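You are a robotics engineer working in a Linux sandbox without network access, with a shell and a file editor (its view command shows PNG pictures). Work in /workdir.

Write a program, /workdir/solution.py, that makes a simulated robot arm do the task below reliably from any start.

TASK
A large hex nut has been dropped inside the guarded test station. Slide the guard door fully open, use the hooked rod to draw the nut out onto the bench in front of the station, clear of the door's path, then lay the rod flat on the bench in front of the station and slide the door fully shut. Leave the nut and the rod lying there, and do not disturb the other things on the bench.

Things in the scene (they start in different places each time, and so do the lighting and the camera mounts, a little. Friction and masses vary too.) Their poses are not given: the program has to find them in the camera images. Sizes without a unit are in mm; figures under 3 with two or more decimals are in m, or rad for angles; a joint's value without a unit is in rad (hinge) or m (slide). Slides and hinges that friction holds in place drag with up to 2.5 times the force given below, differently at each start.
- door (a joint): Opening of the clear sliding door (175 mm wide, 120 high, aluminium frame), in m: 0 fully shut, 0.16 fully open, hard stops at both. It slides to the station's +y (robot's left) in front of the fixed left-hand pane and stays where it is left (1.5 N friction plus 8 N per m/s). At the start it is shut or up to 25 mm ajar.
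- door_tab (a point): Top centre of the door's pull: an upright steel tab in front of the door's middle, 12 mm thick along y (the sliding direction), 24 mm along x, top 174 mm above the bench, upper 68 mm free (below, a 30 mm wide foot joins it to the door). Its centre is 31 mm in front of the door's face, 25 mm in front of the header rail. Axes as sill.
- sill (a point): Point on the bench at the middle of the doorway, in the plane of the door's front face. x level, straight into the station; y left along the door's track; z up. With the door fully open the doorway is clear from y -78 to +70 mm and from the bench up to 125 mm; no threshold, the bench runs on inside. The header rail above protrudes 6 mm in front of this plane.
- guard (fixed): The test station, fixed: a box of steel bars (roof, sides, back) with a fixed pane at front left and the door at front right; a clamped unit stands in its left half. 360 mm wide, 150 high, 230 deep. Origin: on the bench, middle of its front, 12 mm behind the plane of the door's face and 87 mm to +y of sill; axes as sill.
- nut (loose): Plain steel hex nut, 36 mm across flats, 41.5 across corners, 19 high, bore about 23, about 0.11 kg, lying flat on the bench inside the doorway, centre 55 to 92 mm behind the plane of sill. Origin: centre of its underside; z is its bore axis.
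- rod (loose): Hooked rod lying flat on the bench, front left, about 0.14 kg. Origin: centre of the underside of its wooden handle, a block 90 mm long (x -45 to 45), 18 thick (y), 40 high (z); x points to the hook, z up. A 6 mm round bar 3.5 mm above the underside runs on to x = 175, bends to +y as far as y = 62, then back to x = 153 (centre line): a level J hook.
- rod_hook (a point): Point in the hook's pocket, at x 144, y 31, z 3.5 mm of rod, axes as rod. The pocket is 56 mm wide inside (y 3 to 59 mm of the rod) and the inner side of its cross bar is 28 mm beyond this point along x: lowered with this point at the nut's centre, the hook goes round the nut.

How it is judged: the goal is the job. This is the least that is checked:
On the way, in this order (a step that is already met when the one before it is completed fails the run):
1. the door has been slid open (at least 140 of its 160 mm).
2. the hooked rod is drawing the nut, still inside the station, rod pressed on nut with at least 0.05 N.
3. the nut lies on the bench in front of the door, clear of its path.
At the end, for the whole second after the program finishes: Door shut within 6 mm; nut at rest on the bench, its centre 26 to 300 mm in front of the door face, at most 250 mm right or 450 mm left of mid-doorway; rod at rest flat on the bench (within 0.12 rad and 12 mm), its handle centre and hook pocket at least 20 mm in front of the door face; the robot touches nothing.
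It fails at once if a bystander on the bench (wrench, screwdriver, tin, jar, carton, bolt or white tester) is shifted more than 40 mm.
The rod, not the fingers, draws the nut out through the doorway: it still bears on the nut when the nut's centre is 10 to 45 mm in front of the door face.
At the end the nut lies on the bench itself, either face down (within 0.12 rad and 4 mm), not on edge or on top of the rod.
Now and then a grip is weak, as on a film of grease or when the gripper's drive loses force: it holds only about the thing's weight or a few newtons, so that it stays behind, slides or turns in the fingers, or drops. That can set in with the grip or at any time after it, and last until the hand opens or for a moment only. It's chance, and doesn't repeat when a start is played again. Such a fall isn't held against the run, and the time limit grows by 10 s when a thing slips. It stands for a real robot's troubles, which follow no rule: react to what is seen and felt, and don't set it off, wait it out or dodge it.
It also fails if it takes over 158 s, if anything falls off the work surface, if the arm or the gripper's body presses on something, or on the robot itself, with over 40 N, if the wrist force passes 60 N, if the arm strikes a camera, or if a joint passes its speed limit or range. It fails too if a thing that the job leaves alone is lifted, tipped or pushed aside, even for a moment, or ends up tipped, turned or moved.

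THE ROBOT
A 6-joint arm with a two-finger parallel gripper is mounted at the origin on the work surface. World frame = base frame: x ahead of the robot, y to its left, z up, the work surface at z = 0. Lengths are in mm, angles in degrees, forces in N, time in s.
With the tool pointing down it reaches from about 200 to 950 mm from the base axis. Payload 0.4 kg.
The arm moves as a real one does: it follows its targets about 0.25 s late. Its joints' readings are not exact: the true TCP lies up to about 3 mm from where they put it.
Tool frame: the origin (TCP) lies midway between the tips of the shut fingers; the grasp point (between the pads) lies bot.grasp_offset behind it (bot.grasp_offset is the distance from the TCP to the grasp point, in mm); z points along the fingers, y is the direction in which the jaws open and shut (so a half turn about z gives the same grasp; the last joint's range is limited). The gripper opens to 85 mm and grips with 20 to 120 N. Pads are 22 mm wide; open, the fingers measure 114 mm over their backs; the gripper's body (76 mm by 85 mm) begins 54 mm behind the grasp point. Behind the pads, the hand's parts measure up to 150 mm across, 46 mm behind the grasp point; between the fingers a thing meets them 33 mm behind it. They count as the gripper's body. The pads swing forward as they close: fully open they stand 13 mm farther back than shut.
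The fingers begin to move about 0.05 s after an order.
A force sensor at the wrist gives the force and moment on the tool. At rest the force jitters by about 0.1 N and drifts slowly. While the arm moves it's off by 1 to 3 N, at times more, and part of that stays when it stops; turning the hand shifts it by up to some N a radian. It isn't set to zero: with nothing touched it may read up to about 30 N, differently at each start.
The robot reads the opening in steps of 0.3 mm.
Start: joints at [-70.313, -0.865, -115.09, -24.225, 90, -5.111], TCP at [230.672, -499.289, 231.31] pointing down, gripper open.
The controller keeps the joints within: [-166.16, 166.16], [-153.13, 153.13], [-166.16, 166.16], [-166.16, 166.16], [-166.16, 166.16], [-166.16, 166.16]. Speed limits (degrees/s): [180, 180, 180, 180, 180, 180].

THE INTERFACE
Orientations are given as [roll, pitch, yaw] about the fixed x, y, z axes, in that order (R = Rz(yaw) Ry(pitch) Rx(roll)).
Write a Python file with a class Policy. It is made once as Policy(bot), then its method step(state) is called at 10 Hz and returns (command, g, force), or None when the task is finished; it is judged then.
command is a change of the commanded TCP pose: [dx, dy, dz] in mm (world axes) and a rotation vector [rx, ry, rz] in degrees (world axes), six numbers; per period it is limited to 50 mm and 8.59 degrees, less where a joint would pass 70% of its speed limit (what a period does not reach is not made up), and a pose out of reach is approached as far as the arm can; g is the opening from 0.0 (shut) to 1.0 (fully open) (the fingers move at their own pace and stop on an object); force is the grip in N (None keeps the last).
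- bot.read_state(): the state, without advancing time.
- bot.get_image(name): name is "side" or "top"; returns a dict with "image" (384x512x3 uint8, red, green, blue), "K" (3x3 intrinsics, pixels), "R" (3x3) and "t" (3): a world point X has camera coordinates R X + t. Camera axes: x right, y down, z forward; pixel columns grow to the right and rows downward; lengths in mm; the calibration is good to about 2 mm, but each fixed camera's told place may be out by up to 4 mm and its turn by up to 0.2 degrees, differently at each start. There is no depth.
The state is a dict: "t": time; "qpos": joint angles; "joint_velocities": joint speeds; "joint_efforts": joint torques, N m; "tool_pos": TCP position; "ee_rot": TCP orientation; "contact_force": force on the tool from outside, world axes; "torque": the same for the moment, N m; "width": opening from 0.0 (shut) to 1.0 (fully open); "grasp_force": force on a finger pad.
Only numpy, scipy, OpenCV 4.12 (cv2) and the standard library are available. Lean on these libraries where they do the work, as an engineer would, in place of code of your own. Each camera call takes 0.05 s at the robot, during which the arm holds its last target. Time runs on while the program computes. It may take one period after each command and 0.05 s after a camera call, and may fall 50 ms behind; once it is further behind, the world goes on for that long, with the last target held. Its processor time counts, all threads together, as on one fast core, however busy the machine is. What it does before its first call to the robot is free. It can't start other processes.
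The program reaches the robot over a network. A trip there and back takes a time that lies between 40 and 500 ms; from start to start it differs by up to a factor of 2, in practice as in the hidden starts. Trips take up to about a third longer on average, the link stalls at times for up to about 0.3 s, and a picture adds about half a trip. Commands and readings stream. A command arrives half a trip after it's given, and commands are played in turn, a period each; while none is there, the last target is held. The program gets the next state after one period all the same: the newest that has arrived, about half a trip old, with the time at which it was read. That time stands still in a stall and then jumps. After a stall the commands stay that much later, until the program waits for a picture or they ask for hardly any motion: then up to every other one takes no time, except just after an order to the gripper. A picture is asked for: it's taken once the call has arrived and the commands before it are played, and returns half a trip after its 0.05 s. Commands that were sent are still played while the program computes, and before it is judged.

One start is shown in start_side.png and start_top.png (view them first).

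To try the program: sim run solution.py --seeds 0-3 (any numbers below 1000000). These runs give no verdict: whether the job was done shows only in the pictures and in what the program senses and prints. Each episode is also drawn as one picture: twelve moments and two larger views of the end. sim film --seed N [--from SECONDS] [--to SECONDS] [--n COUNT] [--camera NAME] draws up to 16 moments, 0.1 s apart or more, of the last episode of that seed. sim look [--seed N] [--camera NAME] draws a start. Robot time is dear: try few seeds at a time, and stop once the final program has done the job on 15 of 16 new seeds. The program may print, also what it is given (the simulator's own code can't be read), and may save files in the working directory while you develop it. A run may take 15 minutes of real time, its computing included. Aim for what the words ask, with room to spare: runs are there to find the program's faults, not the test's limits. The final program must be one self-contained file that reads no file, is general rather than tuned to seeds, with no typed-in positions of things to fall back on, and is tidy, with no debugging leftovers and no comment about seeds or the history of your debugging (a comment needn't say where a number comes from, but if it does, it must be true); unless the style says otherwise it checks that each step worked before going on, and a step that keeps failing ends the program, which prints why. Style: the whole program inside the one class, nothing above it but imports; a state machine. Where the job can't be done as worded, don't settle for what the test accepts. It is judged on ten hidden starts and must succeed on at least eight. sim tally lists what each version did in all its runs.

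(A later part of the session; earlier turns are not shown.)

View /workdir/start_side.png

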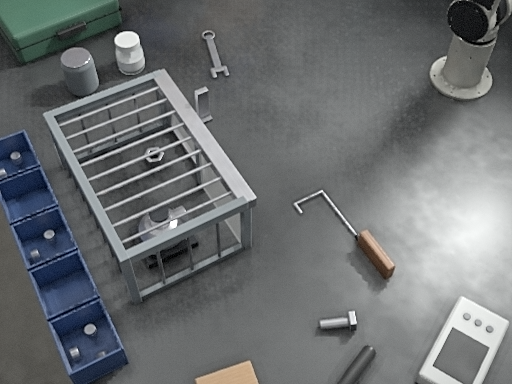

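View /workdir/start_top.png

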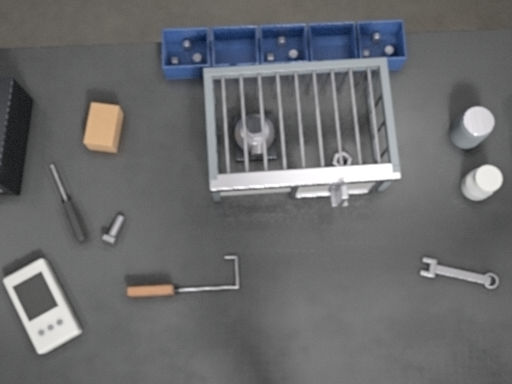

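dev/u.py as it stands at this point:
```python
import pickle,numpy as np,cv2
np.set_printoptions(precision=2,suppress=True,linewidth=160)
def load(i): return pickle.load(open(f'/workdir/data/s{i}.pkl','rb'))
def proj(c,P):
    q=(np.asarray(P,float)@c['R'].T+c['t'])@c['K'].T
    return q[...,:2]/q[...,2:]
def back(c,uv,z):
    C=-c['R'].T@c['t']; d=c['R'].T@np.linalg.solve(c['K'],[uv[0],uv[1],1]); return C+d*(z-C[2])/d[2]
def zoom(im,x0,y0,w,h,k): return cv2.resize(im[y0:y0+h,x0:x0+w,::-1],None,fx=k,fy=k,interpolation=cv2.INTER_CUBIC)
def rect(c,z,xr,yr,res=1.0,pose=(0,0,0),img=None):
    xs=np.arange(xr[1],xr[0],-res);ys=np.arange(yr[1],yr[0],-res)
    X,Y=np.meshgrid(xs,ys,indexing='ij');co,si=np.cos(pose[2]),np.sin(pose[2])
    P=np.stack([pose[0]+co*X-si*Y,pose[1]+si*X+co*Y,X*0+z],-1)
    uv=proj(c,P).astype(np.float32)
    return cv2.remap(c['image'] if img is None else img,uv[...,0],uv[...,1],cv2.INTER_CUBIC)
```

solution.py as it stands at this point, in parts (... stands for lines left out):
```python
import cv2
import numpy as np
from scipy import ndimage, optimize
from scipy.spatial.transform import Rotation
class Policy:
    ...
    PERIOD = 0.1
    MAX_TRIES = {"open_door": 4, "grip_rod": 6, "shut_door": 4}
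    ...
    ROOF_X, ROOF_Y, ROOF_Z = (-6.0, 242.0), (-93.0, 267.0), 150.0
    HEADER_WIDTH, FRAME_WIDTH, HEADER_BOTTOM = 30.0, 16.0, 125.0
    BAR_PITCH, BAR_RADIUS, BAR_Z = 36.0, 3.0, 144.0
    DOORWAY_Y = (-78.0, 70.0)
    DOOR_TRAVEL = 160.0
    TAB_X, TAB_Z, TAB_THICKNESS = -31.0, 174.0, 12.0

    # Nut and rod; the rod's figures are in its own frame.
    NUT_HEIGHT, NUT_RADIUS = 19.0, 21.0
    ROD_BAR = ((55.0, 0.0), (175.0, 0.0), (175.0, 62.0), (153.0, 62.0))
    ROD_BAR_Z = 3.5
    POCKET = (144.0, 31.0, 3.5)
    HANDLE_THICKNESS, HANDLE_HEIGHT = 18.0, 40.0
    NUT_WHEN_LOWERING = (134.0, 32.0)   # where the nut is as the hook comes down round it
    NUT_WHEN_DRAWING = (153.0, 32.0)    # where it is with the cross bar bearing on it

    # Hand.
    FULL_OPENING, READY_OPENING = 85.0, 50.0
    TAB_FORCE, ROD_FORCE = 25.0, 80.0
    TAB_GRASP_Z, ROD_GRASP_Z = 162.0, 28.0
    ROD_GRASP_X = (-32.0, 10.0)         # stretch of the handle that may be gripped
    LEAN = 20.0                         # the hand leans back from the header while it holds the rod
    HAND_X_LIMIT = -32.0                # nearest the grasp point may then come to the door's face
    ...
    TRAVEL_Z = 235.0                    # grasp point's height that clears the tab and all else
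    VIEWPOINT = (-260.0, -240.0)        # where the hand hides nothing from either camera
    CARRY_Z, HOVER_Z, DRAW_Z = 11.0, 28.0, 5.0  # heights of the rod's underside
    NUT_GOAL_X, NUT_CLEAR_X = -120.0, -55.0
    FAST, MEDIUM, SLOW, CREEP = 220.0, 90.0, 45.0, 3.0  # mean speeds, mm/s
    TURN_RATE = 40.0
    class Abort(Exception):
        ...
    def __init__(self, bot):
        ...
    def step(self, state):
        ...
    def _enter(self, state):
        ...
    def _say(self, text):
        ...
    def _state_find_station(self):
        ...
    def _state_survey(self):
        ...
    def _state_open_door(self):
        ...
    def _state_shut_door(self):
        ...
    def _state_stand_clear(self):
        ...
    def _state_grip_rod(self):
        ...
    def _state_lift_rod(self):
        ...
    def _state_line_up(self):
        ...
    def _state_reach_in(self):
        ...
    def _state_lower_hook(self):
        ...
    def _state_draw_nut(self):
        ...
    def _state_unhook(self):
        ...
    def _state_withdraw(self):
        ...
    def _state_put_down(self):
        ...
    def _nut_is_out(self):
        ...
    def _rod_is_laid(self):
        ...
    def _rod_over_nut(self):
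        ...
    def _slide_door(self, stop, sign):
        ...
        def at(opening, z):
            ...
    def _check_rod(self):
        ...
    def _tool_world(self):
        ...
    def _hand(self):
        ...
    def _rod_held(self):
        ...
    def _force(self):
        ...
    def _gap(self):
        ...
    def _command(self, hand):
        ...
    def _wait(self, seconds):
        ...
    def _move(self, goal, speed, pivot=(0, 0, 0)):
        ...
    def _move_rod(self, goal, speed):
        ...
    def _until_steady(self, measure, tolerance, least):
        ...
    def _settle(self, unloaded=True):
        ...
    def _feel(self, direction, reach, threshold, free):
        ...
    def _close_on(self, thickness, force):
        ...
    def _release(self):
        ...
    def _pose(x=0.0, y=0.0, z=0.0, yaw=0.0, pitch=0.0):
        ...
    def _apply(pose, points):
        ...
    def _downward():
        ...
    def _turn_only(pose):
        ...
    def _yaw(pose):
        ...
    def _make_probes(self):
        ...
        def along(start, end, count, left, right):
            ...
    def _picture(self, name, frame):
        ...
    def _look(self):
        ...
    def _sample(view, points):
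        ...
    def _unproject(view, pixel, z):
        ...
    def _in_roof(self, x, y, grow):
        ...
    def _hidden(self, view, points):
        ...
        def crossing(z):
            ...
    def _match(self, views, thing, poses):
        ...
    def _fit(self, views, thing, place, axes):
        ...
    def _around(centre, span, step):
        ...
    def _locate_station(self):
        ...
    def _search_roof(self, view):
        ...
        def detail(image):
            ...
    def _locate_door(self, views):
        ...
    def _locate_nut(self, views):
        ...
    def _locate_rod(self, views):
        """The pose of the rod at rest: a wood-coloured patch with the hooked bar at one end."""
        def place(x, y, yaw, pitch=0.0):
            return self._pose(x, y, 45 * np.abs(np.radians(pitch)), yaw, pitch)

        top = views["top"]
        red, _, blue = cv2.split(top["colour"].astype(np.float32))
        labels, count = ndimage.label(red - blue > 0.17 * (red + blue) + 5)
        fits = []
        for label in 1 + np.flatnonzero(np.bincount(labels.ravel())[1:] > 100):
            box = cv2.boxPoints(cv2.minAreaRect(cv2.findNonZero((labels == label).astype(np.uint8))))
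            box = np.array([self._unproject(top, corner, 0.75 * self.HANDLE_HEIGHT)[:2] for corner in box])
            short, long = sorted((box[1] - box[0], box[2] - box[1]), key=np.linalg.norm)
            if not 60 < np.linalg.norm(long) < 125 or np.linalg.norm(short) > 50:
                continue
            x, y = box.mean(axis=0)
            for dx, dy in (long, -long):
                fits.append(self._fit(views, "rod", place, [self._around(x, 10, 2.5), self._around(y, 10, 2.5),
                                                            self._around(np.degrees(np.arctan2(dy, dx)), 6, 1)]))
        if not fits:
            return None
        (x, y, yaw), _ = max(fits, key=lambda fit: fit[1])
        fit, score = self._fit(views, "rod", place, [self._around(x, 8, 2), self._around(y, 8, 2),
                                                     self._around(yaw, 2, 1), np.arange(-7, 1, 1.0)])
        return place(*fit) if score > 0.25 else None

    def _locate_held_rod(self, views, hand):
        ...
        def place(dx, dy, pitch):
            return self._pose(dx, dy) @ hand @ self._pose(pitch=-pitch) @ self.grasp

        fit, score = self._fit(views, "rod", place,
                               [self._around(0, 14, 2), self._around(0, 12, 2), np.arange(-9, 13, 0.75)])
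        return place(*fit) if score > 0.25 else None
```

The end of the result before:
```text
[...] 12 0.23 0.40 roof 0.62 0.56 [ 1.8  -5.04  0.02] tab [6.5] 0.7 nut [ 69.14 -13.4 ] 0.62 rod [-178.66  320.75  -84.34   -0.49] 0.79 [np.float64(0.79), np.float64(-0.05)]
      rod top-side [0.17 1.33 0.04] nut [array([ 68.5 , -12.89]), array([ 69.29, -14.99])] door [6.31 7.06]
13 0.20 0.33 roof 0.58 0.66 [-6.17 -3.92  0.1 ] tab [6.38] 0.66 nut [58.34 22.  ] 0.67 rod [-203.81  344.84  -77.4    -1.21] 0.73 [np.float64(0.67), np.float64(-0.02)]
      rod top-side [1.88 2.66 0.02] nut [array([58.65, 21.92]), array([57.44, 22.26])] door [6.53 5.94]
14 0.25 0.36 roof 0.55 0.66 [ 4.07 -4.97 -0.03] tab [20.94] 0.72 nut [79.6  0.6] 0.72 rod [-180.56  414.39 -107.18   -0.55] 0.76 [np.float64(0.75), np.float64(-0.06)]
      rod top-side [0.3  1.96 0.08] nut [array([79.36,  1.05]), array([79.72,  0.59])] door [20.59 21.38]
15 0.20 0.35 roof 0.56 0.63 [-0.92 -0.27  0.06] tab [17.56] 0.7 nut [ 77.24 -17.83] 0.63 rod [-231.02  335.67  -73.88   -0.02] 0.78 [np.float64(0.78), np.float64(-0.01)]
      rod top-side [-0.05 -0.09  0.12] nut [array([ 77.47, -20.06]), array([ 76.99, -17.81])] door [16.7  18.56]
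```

```bash
cd /workdir; python3 - <<'E'
s=open('solution.py').read()
s=s.replace("    ROD_BAR_Z = 3.5\n","    ROD_BAR_Z = 5.0                     # the bar's lit upper side\n")
s=s.replace("""        return place(*fit) if score > 0.25 else None

    def _locate_held""","""        if score < 0.25:
            return None
        return place(*fit) if fit[3] < -2 else place(*fit[:3])

    def _locate_held""")
open('solution.py','w').write(s)
E
cat > dev/logger.py <<'E'


_Base = Policy
class Policy(_Base):
    def __init__(s, bot):
        import time
        super().__init__(bot); s.L=[]; s.V=[]; s.fn='/workdir/data/log_%d.pkl'%time.time_ns(); print('LOG',s.fn)
    def _look(s):
        v=super()._look(); s.V.append((s.reading['t'],s.state,v,s._hand(),s.grasp)); return v
    def _locate_held_rod(s,views,hand):
        return super()._locate_held_rod(views,hand)
    def _fit(s,v,t,p,a):
        r=super()._fit(v,t,p,a)
        if t=='rod' and s.state!='survey': s._say('fit %s %.2f'%(r[0].round(1),r[1]))
        return r
    def step(s, st):
        r=super().step(st)
        s.L.append((s.state,dict(st),s.target.copy(),r))
        if r is None:
            import pickle; pickle.dump(dict(L=s.L,V=s.V,sill=s.sill),open(s.fn,'wb'))
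        return r
E
cat > dev/run.sh <<'E'
#!/bin/bash
# usage: run.sh seeds [extra file]
cd /workdir; cat solution.py dev/logger.py $2 > dev/logged.py
sim run dev/logged.py --seeds $1 | tee /tmp/out.txt
awk '/^seed/{s=$2; gsub(":","",s)} /LOG/{print $2, "data/log" s ".pkl"}' /tmp/out.txt | while read a b; do mv $a $b 2>/dev/null; done
E
chmod +x dev/run.sh; time dev/run.sh 0
```

```text
seed 0: ran (152.82 s, 3.88 s of it while the program computed)
  peaks (forces smoothed over 0.04 s; joint_speed as a share of its limit): {'wrist_N': 16.17, 'joint_speed': 0.53}
  printed:
    LOG /workdir/data/log_1799222323347465073.pkl
      0.0 s  find_station: sill at (633, -116), turned -6.7
      0.0 s  survey: door 26.5 open, nut at [85. 22.], rod at [-235.  408.]
     21.9 s  open_door: against the stop
     27.3 s  survey: door 164.1 open, nut at [85. 22.], rod at [-235.  408.]
     40.5 s  lift_rod: fit [ 1.1 -0.5 -0.2] 0.74
     47.3 s  line_up: fit [ 0.7 -0.3 -0.3] 0.72
     51.7 s  reach_in: fit [ 1.4 -0.3 -1.2] 0.49
     55.5 s  reach_in: fit [ 0.6 -0.9 -0.5] 0.61
     59.7 s  lower_hook: fit [ 0.1 -0.9 -1.1] 0.67
     67.4 s  draw_nut: fit [ 2.3 -0.5 -0. ] 0.56
     74.6 s  put_down: the rod is down
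     79.4 s  survey: door 164.1 open, nut at [-118.   28.], rod at [-234.  -31.]
     97.6 s  shut_door: against the stop
    102.2 s  survey: door 4.8 open, nut at [-118.   28.], rod at [-234.  -31.]
    113.3 s  shut_door: against the stop
    118.0 s  survey: door 4.8 open, nut at [-118.   28.], rod at [-234.  -31.]
    129.2 s  shut_door: against the stop
    133.7 s  survey: door 4.8 open, nut at [-118.   28.], rod at [-234.  -31.]
    144.9 s  shut_door: against the stop
    149.5 s  survey: door 4.8 open, nut at [-118.   28.], rod at [-234.  -31.]
    Stopped in shut_door at 149 s: it has not worked in 4 tries
seed 0 drawn, picture: /workdir/pics/film_17_0.png
1 run

real	2m29.815s
user	0m0.038s
sys	0m0.011s
```

View /workdir/pics/film_17_0.png

```bash
cd /workdir/dev; cat > lg.py <<'E'
from u import *
import sys
from scipy.spatial.transform import Rotation
def show(seed,t0,t1,k=1):
    D=pickle.load(open(f'../data/log{seed}.pkl','rb'));S=D['sill'];Si=np.linalg.inv(S)
    f0=None
    for i,(s,st,tg,r) in enumerate(D['L']):
        if t0<=st['t']<=t1 and i%k==0:
            f=S[:3,:3].T@st['contact_force'];m=S[:3,:3].T@st['torque']
            if f0 is None:f0=f;m0=m
            e=Rotation.from_matrix(Rotation.from_euler('xyz',st['ee_rot'],degrees=True).as_matrix()@tg[:3,:3].T).as_rotvec(degrees=True)
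            print(i,'%.2f'%st['t'],s[:8],(Si@tg)[:3,3].round(1),(Si@np.r_[st['tool_pos'],1])[:3].round(1),e.round(1),'F',(f-f0).round(1),'M',(m-m0).round(2),'w %.1f g %.0f'%(st['width']*85,st['grasp_force']))
if __name__=='__main__': show(sys.argv[1],*map(float,sys.argv[2:4]),*map(int,sys.argv[4:]))
E
python3 lg.py 0 0 24 2
```

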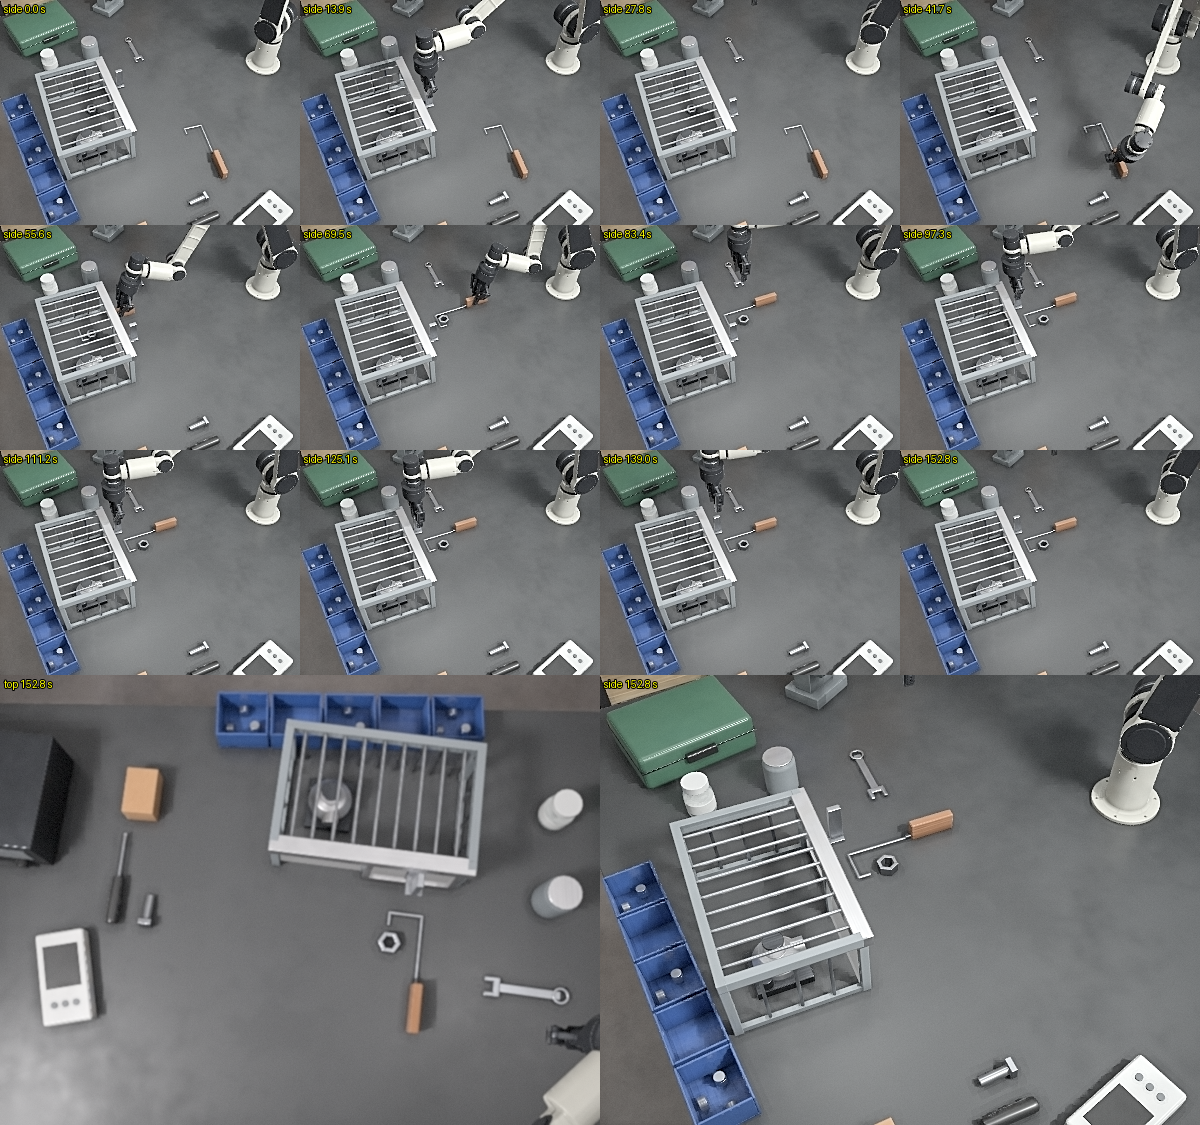

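```text
0 0.00 open_doo [-354.7 -425.1  229.6] [-355.8 -426.6  229.6] [ 0.   0.  -0.2] F [0. 0. 0.] M [0. 0. 0.] w 85.0 g 0
2 3.34 open_doo [-346.7 -413.9  229.3] [-355.8 -426.6  229.7] [ 0.   0.  -1.6] F [ 0.1 -0.  -0. ] M [ 0.01 -0.01 -0.01] w 85.0 g 0
4 3.54 open_doo [-330.9 -391.8  228.6] [-355.8 -426.6  229.7] [ 0.   0.  -4.5] F [ 0.1 -0.  -0. ] M [ 0.01 -0.01 -0.  ] w 85.0 g 0
6 3.67 open_doo [-308.2 -360.2  227.7] [-355.8 -426.6  229.6] [ 0.   0.  -8.6] F [ 0.   0.1 -0.2] M [0.01 0.   0.  ] w 77.4 g 0
8 3.93 open_doo [-279.8 -320.6  226.5] [-351.9 -423.7  232.2] [ -0.3  -0.1 -13.1] F [-0.9 -0.1 -0.3] M [-0.01  0.03 -0.  ] w 50.0 g 0
10 4.14 open_doo [-247.  -274.9  225.2] [-341.2 -408.6  231.3] [ -0.2  -0.1 -17.1] F [-0.3 -1.  -0.4] M [-0.01  0.02  0.  ] w 50.0 g 0
12 4.28 open_doo [-211.6 -225.4  223.7] [-330.7 -393.9  230.6] [ -0.2  -0.1 -21.7] F [-0.2 -0.3  0.5] M [-0.02  0.03  0.  ] w 50.0 g 0
14 4.51 open_doo [-175.2 -174.7  222.2] [-305.5 -359.9  229.6] [ -0.1  -0.1 -23.8] F [-0.1  0.1 -0.5] M [-0.05  0.01 -0.01] w 50.0 g 0
16 4.71 open_doo [-139.8 -125.2  220.8] [-282.8 -328.2  228.7] [ -0.1  -0.2 -26. ] F [-0.9 -1.3  0.3] M [-0.08  0.   -0.02] w 50.0 g 0
18 4.92 open_doo [-107.   -79.5  219.4] [-250.7 -284.5  227.4] [ -0.1  -0.2 -26.2] F [-0.3 -0.2  0.2] M [-0.09 -0.   -0.04] w 50.0 g 0
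20 5.05 open_doo [-78.6 -39.9 218.3] [-228.1 -253.3  226.5] [ -0.1  -0.2 -27.3] F [-0.8 -0.7 -0.8] M [-0.11 -0.01 -0.05] w 50.0 g 0
22 5.33 open_doo [-55.9  -8.2 217.3] [-181.1 -184.2  223.1] [  0.   -0.1 -22.6] F [-1.4 -0.2 -1.1] M [-0.13 -0.02 -0.07] w 50.0 g 0
24 5.53 open_doo [-40.1  13.8 216.7] [-146.  -134.4  221.9] [  0.   -0.1 -18.9] F [-1.3 -0.6  1. ] M [-0.16 -0.05 -0.1 ] w 50.0 g 0
26 5.64 open_doo [-32.   25.1 216.3] [-126.2 -105.6  221.2] [  0.3  -0.2 -16.8] F [-2.1 -0.4 -0. ] M [-0.18 -0.07 -0.11] w 50.0 g 0
28 5.94 open_doo [-31.   26.5 216.3] [-83.  -43.4 219.6] [ 0.3 -0.3 -9.1] F [-0.4 -0.2  0.4] M [-0.21 -0.11 -0.13] w 50.0 g 0
30 6.08 open_doo [-31.   26.5 216.3] [-67.4 -20.9 219. ] [ 0.3 -0.3 -6.2] F [-1.5  0.4  0.2] M [-0.21 -0.12 -0.13] w 50.0 g 0
32 6.33 open_doo [-31.   26.5 216.3] [-43.8   8.8 218.7] [ 0.1 -0.4 -2.3] F [-1.8 -0.9  0.5] M [-0.2  -0.13 -0.14] w 50.0 g 0
34 6.50 open_doo [-31.   26.5 216.3] [-35.3  19.1 218.5] [ 0.  -0.4 -0.9] F [-2.  -0.7 -0.2] M [-0.22 -0.14 -0.15] w 50.0 g 0
36 6.72 open_doo [-31.   26.5 216.3] [-31.5  24.1 218.1] [ 0.  -0.4 -0.2] F [-1.3 -0.5 -0. ] M [-0.21 -0.13 -0.15] w 50.0 g 0
38 6.94 open_doo [-31.   26.5 216.3] [-30.6  25.3 218. ] [ 0.  -0.4 -0.1] F [-1.7 -0.5 -0. ] M [-0.22 -0.12 -0.15] w 50.0 g 0
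40 7.12 open_doo [-31.   26.5 216.3] [-30.5  25.6 218. ] [ 0.  -0.3 -0. ] F [-1.8 -0.6 -0. ] M [-0.22 -0.12 -0.15] w 50.0 g 0
42 7.31 open_doo [-30.4  25.8 216.5] [-30.4  25.8 218. ] [ 0. -0. -0.] F [-1.6 -0.6 -0.2] M [-0.22 -0.12 -0.15] w 50.0 g 0
44 7.51 open_doo [-30.5  25.9 205.1] [-30.4  25.8 218. ] [ 0.  -0.1  0. ] F [-1.6 -0.5 -0.2] M [-0.22 -0.13 -0.15] w 50.0 g 0
46 7.74 open_doo [-30.7  26.1 186. ] [-30.4  25.9 218. ] [ 0.  -0.1  0. ] F [-1.6 -0.6 -0.1] M [-0.22 -0.13 -0.16] w 50.0 g 0
48 7.92 open_doo [-30.8  26.3 165.1] [-30.4  25.9 218. ] [ 0.  -0.2 -0. ] F [-1.6 -0.5 -0.1] M [-0.22 -0.13 -0.15] w 50.0 g 0
50 8.14 open_doo [-31.   26.4 149.2] [-29.2  25.8 216.7] [-0.  -0.4  0. ] F [-1.6 -0.7  0.4] M [-0.23 -0.14 -0.15] w 50.0 g 0
52 8.33 open_doo [-31.   26.5 143.3] [-29.4  25.9 206.5] [-0.  -0.4  0. ] F [-1.3 -1.5  0.6] M [-0.22 -0.12 -0.15] w 50.0 g 0
54 8.53 open_doo [-31.   26.5 143.3] [-30.2  26.1 188.3] [-0.  -0.2  0. ] F [-1.5 -0.1 -0.3] M [-0.21 -0.13 -0.16] w 50.0 g 0
56 8.73 open_doo [-31.   26.5 143.3] [-30.6  26.3 168.9] [ 0.  -0.1  0. ] F [-0.9 -0.4  0.3] M [-0.22 -0.14 -0.15] w 50.0 g 0
58 8.93 open_doo [-31.   26.5 143.3] [-30.9  26.5 153.5] [ 0. -0.  0.] F [-2.3 -0.7 -0. ] M [-0.23 -0.14 -0.16] w 50.0 g 0
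60 9.14 open_doo [-31.   26.5 143.3] [-30.9  26.5 146. ] [ 0. -0.  0.] F [-1.4 -0.5  0.1] M [-0.22 -0.14 -0.16] w 50.0 g 0
62 9.33 open_doo [-31.   26.5 143.3] [-30.9  26.6 144.2] [-0. -0.  0.] F [-1.4 -0.5  0.1] M [-0.21 -0.14 -0.16] w 50.0 g 0
64 9.54 open_doo [-31.   26.5 143.3] [-30.9  26.6 143.6] [-0. -0.  0.] F [-1.4 -0.6 -0.1] M [-0.22 -0.14 -0.16] w 50.0 g 0
66 9.70 open_doo [-31.   26.5 143.3] [-30.9  26.6 143.4] [-0. -0.  0.] F [-1.5 -0.8  0.1] M [-0.23 -0.14 -0.16] w 50.0 g 0
68 9.92 open_doo [-31.   26.6 143.3] [-31.   26.6 143.3] [0. 0. 0.] F [-1.5 -0.8  0.1] M [-0.22 -0.15 -0.16] w 50.0 g 0
70 10.14 open_doo [-31.   26.6 143.3] [-31.   26.6 143.3] [ 0.  0. -0.] F [-1.6 -0.8  0.1] M [-0.23 -0.15 -0.16] w 50.0 g 0
72 10.32 open_doo [-31.   26.6 143.3] [-31.   26.6 143.3] [ 0.  0. -0.] F [-1.5 -0.8  0.2] M [-0.22 -0.14 -0.16] w 50.0 g 0
74 10.50 open_doo [-31.   26.6 143.3] [-31.   26.6 143.3] [ 0.  0. -0.] F [-1.4 -0.7  0.1] M [-0.23 -0.14 -0.16] w 37.9 g 0
76 10.67 open_doo [-31.   26.6 143.3] [-31.   26.6 143.3] [ 0.  0. -0.] F [-1.4 -0.7  0.1] M [-0.22 -0.14 -0.15] w 13.1 g 0
78 10.92 open_doo [-31.   26.6 143.3] [-31.   26.2 143.4] [-0.1  0.   0. ] F [-3.9 -0.3  2.3] M [-0.17  0.28 -0.15] w 11.5 g 32
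80 11.12 open_doo [-31.   26.9 143.3] [-31.   26.2 143.4] [-0.1  0.   0. ] F [-3.9 -0.3  2.2] M [-0.17  0.29 -0.15] w 11.5 g 32
82 11.33 open_doo [-31.   29.6 143.3] [-31.   26.2 143.4] [-0.1  0.   0. ] F [-4.  -0.3  2.2] M [-0.18  0.29 -0.15] w 11.5 g 32
84 11.53 open_doo [-31.   34.9 143.3] [-31.   26.2 143.4] [-0.1  0.   0. ] F [-3.9 -0.3  2.3] M [-0.17  0.28 -0.14] w 11.5 g 32
86 11.73 open_doo [-31.   42.6 143.3] [-31.   26.2 143.4] [-0.1  0.   0. ] F [-3.9 -0.3  2.2] M [-0.17  0.29 -0.16] w 11.5 g 32
88 11.94 open_doo [-31.   52.2 143.3] [-31.   26.2 143.4] [-0.2  0.  -0. ] F [-3.3 -0.6  1.9] M [-0.17  0.2  -0.08] w 11.5 g 32
90 12.12 open_doo [-31.   63.5 143.3] [-31.   26.5 143.4] [-0.3  0.  -0.1] F [-2.7 -4.5  1.5] M [-0.62  0.11  0.09] w 11.5 g 32
92 12.33 open_doo [-31.   75.9 143.3] [-31.   32.8 143.3] [-0.2  0.  -0.1] F [-8.2 -3.8  6.5] M [-0.65  1.04  0.05] w 11.5 g 33
94 12.54 open_doo [-31.   88.8 143.3] [-31.   40.7 143.3] [-0.2  0.  -0.1] F [-11.5  -3.9   9. ] M [-0.65  1.6   0.04] w 11.5 g 33
96 12.70 open_doo [-31.  101.7 143.3] [-31.   47.6 143.3] [-0.2  0.  -0.1] F [-11.4  -4.7   8.8] M [-0.68  1.57  0.04] w 11.5 g 33
98 12.93 open_doo [-31.  114.1 143.3] [-31.1  59.6 143.4] [-0.2  0.  -0.1] F [-2.9 -4.5  3.7] M [-0.74  0.14  0.04] w 11.5 g 33
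100 13.11 open_doo [-31.  125.4 143.3] [-31.1  70.7 143.4] [-0.1 -0.  -0.1] F [-0.  -4.1  3.5] M [-0.87 -0.33  0.02] w 11.5 g 32
102 13.33 open_doo [-31.  135.  143.3] [-31.2  86.  143.3] [-0.1 -0.1 -0. ] F [-3.9 -4.3  5.5] M [-0.95  0.34 -0.06] w 11.5 g 33
104 13.54 open_doo [-31.  142.7 143.3] [-31.2  99.6 143.3] [-0.1 -0.1 -0. ] F [-4.1 -3.8  5.5] M [-0.95  0.35 -0.08] w 11.5 g 33
106 13.74 open_doo [-31.  148.  143.3] [-31.2 111.9 143.3] [-0.1 -0.1 -0. ] F [-4.3 -4.2  6. ] M [-0.96  0.37 -0.09] w 11.5 g 33
108 13.91 open_doo [-31.  150.7 143.3] [-31.3 121.5 143.3] [-0.1 -0.1 -0. ] F [-4.3 -4.6  6. ] M [-0.97  0.38 -0.09] w 11.5 g 33
110 14.12 open_doo [-31.  151.  143.3] [-31.3 132.4 143.3] [-0.1 -0.1 -0. ] F [-4.1 -3.9  5.9] M [-0.95  0.35 -0.1 ] w 11.5 g 33
112 14.34 open_doo [-31.  151.  143.3] [-31.3 141.1 143.3] [-0.1 -0.1 -0. ] F [-3.9 -4.1  5.8] M [-0.95  0.34 -0.1 ] w 11.5 g 33
114 14.54 open_doo [-31.  151.  143.3] [-31.3 146.7 143.3] [-0.1 -0.1 -0. ] F [-3.9 -4.1  5.6] M [-0.94  0.32 -0.11] w 11.5 g 33
116 14.72 open_doo [-31.  151.  143.3] [-31.4 149.6 143.3] [-0.1 -0.1  0. ] F [-3.7 -4.   5.6] M [-0.94  0.3  -0.1 ] w 11.5 g 33
118 14.93 open_doo [-31.  151.  143.3] [-31.4 150.9 143.3] [-0.1 -0.1  0. ] F [-3.5 -3.9  5.5] M [-0.94  0.29 -0.1 ] w 11.5 g 33
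120 15.13 open_doo [-31.  151.  143.3] [-31.4 151.1 143.3] [-0.1 -0.1 -0. ] F [-3.7 -3.8  5.7] M [-0.93  0.29 -0.1 ] w 11.5 g 33
122 15.30 open_doo [-31.  151.3 143.3] [-31.4 151.2 143.3] [-0.1 -0.1 -0. ] F [-3.6 -3.9  5.6] M [-0.94  0.29 -0.1 ] w 11.5 g 33
124 15.46 open_doo [-31.  151.9 143.3] [-31.4 151.2 143.3] [-0.1 -0.1  0. ] F [-3.6 -3.9  5.8] M [-0.93  0.31 -0.1 ] w 11.5 g 33
126 15.71 open_doo [-31.  152.5 143.3] [-31.4 151.2 143.3] [-0.1 -0.1 -0. ] F [-3.6 -3.9  5.7] M [-0.93  0.29 -0.11] w 11.5 g 33
128 15.92 open_doo [-31.  153.1 143.3] [-31.4 151.2 143.3] [-0.1 -0.1 -0. ] F [-3.7 -4.   5.6] M [-0.93  0.29 -0.1 ] w 11.5 g 33
130 16.12 open_doo [-31.  153.7 143.3] [-31.4 151.5 143.3] [-0.1 -0.1 -0. ] F [-3.7 -3.9  5.7] M [-0.94  0.31 -0.11] w 11.5 g 33
132 16.34 open_doo [-31.  154.3 143.3] [-31.4 152.1 143.3] [-0.1 -0.1 -0. ] F [-3.7 -4.   5.7] M [-0.94  0.31 -0.1 ] w 11.5 g 33
134 16.54 open_doo [-31.  154.9 143.3] [-31.4 152.7 143.3] [-0.1 -0.1 -0. ] F [-3.7 -3.9  5.6] M [-0.93  0.3  -0.09] w 11.5 g 33
136 16.71 open_doo [-31.  155.5 143.3] [-31.4 153.2 143.3] [-0.1 -0.1 -0. ] F [-3.7 -3.6  5.6] M [-0.93  0.31 -0.1 ] w 11.5 g 33
138 16.94 open_doo [-31.  156.1 143.3] [-31.4 153.9 143.3] [-0.1 -0.1 -0. ] F [-3.7 -4.   5.5] M [-0.94  0.3  -0.11] w 11.5 g 33
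140 17.13 open_doo [-31.  156.7 143.3] [-31.4 154.5 143.3] [-0.1 -0.1 -0. ] F [-3.7 -3.9  5.9] M [-0.93  0.31 -0.1 ] w 11.5 g 33
142 17.28 open_doo [-31.  157.3 143.3] [-31.4 154.9 143.3] [-0.1 -0.1 -0. ] F [-3.7 -3.9  5.7] M [-0.94  0.31 -0.1 ] w 11.5 g 33
144 17.54 open_doo [-31.  157.9 143.3] [-31.4 155.7 143.3] [-0.1 -0.1 -0. ] F [-3.7 -4.1  5.5] M [-0.94  0.31 -0.11] w 11.5 g 33
146 17.68 open_doo [-31.  158.5 143.3] [-31.4 156.1 143.3] [-0.1 -0.1 -0. ] F [-4.  -4.1  5.3] M [-0.95  0.31 -0.1 ] w 11.5 g 33
148 17.93 open_doo [-31.  159.1 143.3] [-31.4 156.9 143.3] [-0.1 -0.1 -0. ] F [-3.8 -3.8  5.7] M [-0.95  0.32 -0.1 ] w 11.5 g 33
150 18.08 open_doo [-31.  159.7 143.3] [-31.4 157.3 143.3] [-0.1 -0.1 -0. ] F [-3.6 -3.7  5.6] M [-0.93  0.3  -0.11] w 11.5 g 33
152 18.32 open_doo [-31.  160.3 143.3] [-31.4 158.  143.3] [-0.1 -0.1 -0. ] F [-3.6 -4.   5.6] M [-0.95  0.31 -0.1 ] w 11.5 g 33
154 18.53 open_doo [-31.  160.9 143.3] [-31.4 158.7 143.3] [-0.1 -0.1 -0. ] F [-3.7 -4.   6. ] M [-0.94  0.3  -0.11] w 11.5 g 33
156 18.72 open_doo [-31.  161.5 143.3] [-31.4 159.2 143.3] [-0.1 -0.1 -0. ] F [-3.8 -3.9  5.7] M [-0.95  0.31 -0.11] w 11.5 g 33
158 18.94 open_doo [-31.  162.1 143.3] [-31.4 159.9 143.3] [-0.1 -0.1 -0. ] F [-3.5 -4.   5.7] M [-0.94  0.31 -0.1 ] w 11.5 g 33
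160 19.14 open_doo [-31.  162.7 143.3] [-31.4 160.5 143.3] [-0.1 -0.1 -0. ] F [-3.7 -4.   5.7] M [-0.94  0.3  -0.11] w 11.5 g 33
162 19.28 open_doo [-31.  163.3 143.3] [-31.4 160.9 143.3] [-0.1 -0.1 -0. ] F [-3.8 -3.8  5.6] M [-0.94  0.3  -0.11] w 11.5 g 33
164 19.53 open_doo [-31.  163.9 143.3] [-31.4 161.7 143.3] [-0.1 -0.1 -0. ] F [-3.7 -3.8  5.7] M [-0.93  0.32 -0.1 ] w 11.5 g 33
166 19.73 open_doo [-31.  164.5 143.3] [-31.4 162.3 143.3] [-0.1 -0.1 -0. ] F [-3.7 -3.7  6. ] M [-0.93  0.31 -0.09] w 11.5 g 33
168 19.91 open_doo [-31.  165.1 143.3] [-31.4 162.8 143.3] [-0.1 -0.1 -0. ] F [-3.7 -3.8  5.8] M [-0.94  0.3  -0.1 ] w 11.5 g 33
170 20.12 open_doo [-31.  165.7 143.3] [-31.4 163.4 143.3] [-0.1 -0.1 -0. ] F [-3.8 -3.7  5.9] M [-0.94  0.32 -0.11] w 11.5 g 33
172 20.34 open_doo [-31.  166.3 143.3] [-31.4 164.1 143.3] [-0.1 -0.1 -0. ] F [-3.7 -3.9  5.8] M [-0.94  0.32 -0.11] w 11.5 g 33
174 20.51 open_doo [-31.  166.9 143.3] [-31.4 164.6 143.3] [-0.1 -0.1  0. ] F [-3.6 -3.9  5.6] M [-0.95  0.3  -0.11] w 11.5 g 33
176 20.68 open_doo [-31.  167.5 143.3] [-31.4 164.8 143.3] [-0.1 -0.1 -0. ] F [-4.1 -5.   6.2] M [-1.07  0.41 -0.09] w 11.5 g 33
178 20.94 open_doo [-31.  168.1 143.3] [-31.4 164.8 143.3] [-0.1 -0.  -0.1] F [-5.3 -6.5  6.9] M [-1.27  0.58 -0.03] w 11.5 g 33
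180 21.11 open_doo [-31.  168.7 143.3] [-31.4 164.8 143.3] [-0.1 -0.  -0.1] F [-5.9 -7.4  7.4] M [-1.4   0.69  0.01] w 11.5 g 33
182 21.34 open_doo [-31.  168.7 143.3] [-31.4 164.8 143.3] [-0.2 -0.  -0.1] F [-6.9 -8.4  8. ] M [-1.53  0.84  0.04] w 11.5 g 33
184 21.45 open_doo [-31.  168.7 143.3] [-31.4 164.8 143.3] [-0.2 -0.  -0.1] F [-7.3 -8.9  8.3] M [-1.6   0.92  0.07] w 11.5 g 33
186 21.73 open_doo [-31.  168.7 143.3] [-31.4 164.8 143.3] [-0.3  0.  -0.2] F [ -8.4 -10.3   9.1] M [-1.76  1.1   0.12] w 11.5 g 33
188 21.93 stand_cl [-31.  168.7 143.3] [-31.4 164.8 143.3] [-0.3  0.  -0.2] F [ -9.  -10.8   9.4] M [-1.81  1.19  0.14] w 11.5 g 33
190 22.14 stand_cl [-31.  168.7 143.3] [-31.4 164.8 143.3] [-0.3  0.  -0.2] F [ -9.  -11.    9.5] M [-1.83  1.22  0.16] w 11.5 g 33
192 22.15 stand_cl [-31.  168.7 143.3] [-31.4 164.8 143.3] [-0.3  0.  -0.2] F [ -9.2 -10.9   9.4] M [-1.84  1.21  0.16] w 11.5 g 33
194 22.48 stand_cl [-31.  168.7 143.3] [-31.4 165.3 143.1] [-0.2  0.  -0.3] F [-3.1 -4.   6.3] M [-1.19 -0.02 -0.09] w 13.1 g 4
196 22.65 stand_cl [-31.  168.7 143.3] [-33.1 173.2 141.4] [0.4 0.2 0.2] F [-1.8 -0.6  0.1] M [-0.23 -0.15 -0.16] w 37.3 g 0
198 22.92 stand_cl [-34.8 168.7 161.5] [-32.2 172.2 142.1] [0.  0.1 0.3] F [-1.5 -0.4  0.1] M [-0.21 -0.15 -0.16] w 50.0 g 0
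200 23.08 stand_cl [-42.3 168.7 198. ] [-32.  172.3 142.4] [0.  0.1 0.3] F [-1.5 -0.7  0.1] M [-0.22 -0.14 -0.16] w 50.0 g 0
202 23.32 stand_cl [-46.  168.7 216.3] [-31.9 172.3 142.5] [0.  0.1 0.3] F [-1.5 -0.6  0. ] M [-0.21 -0.15 -0.17] w 50.0 g 0
204 23.54 stand_cl [-50.  161.1 216.3] [-32.8 172.1 142.5] [-0.   0.3  0.3] F [-1.2 -0.3 -0.7] M [-0.22 -0.15 -0.16] w 50.0 g 0
206 23.67 stand_cl [-61.6 139.  216.3] [-34.3 171.3 150.4] [-0.   0.3  0.3] F [-2.7 -0.4 -0.9] M [-0.22 -0.16 -0.16] w 50.0 g 0
208 23.94 stand_cl [-80.  103.8 216.3] [-39.7 168.8 189.9] [-0. -0.  0.] F [-0.6 -0.7  0.3] M [-0.22 -0.13 -0.15] w 50.0 g 0
```

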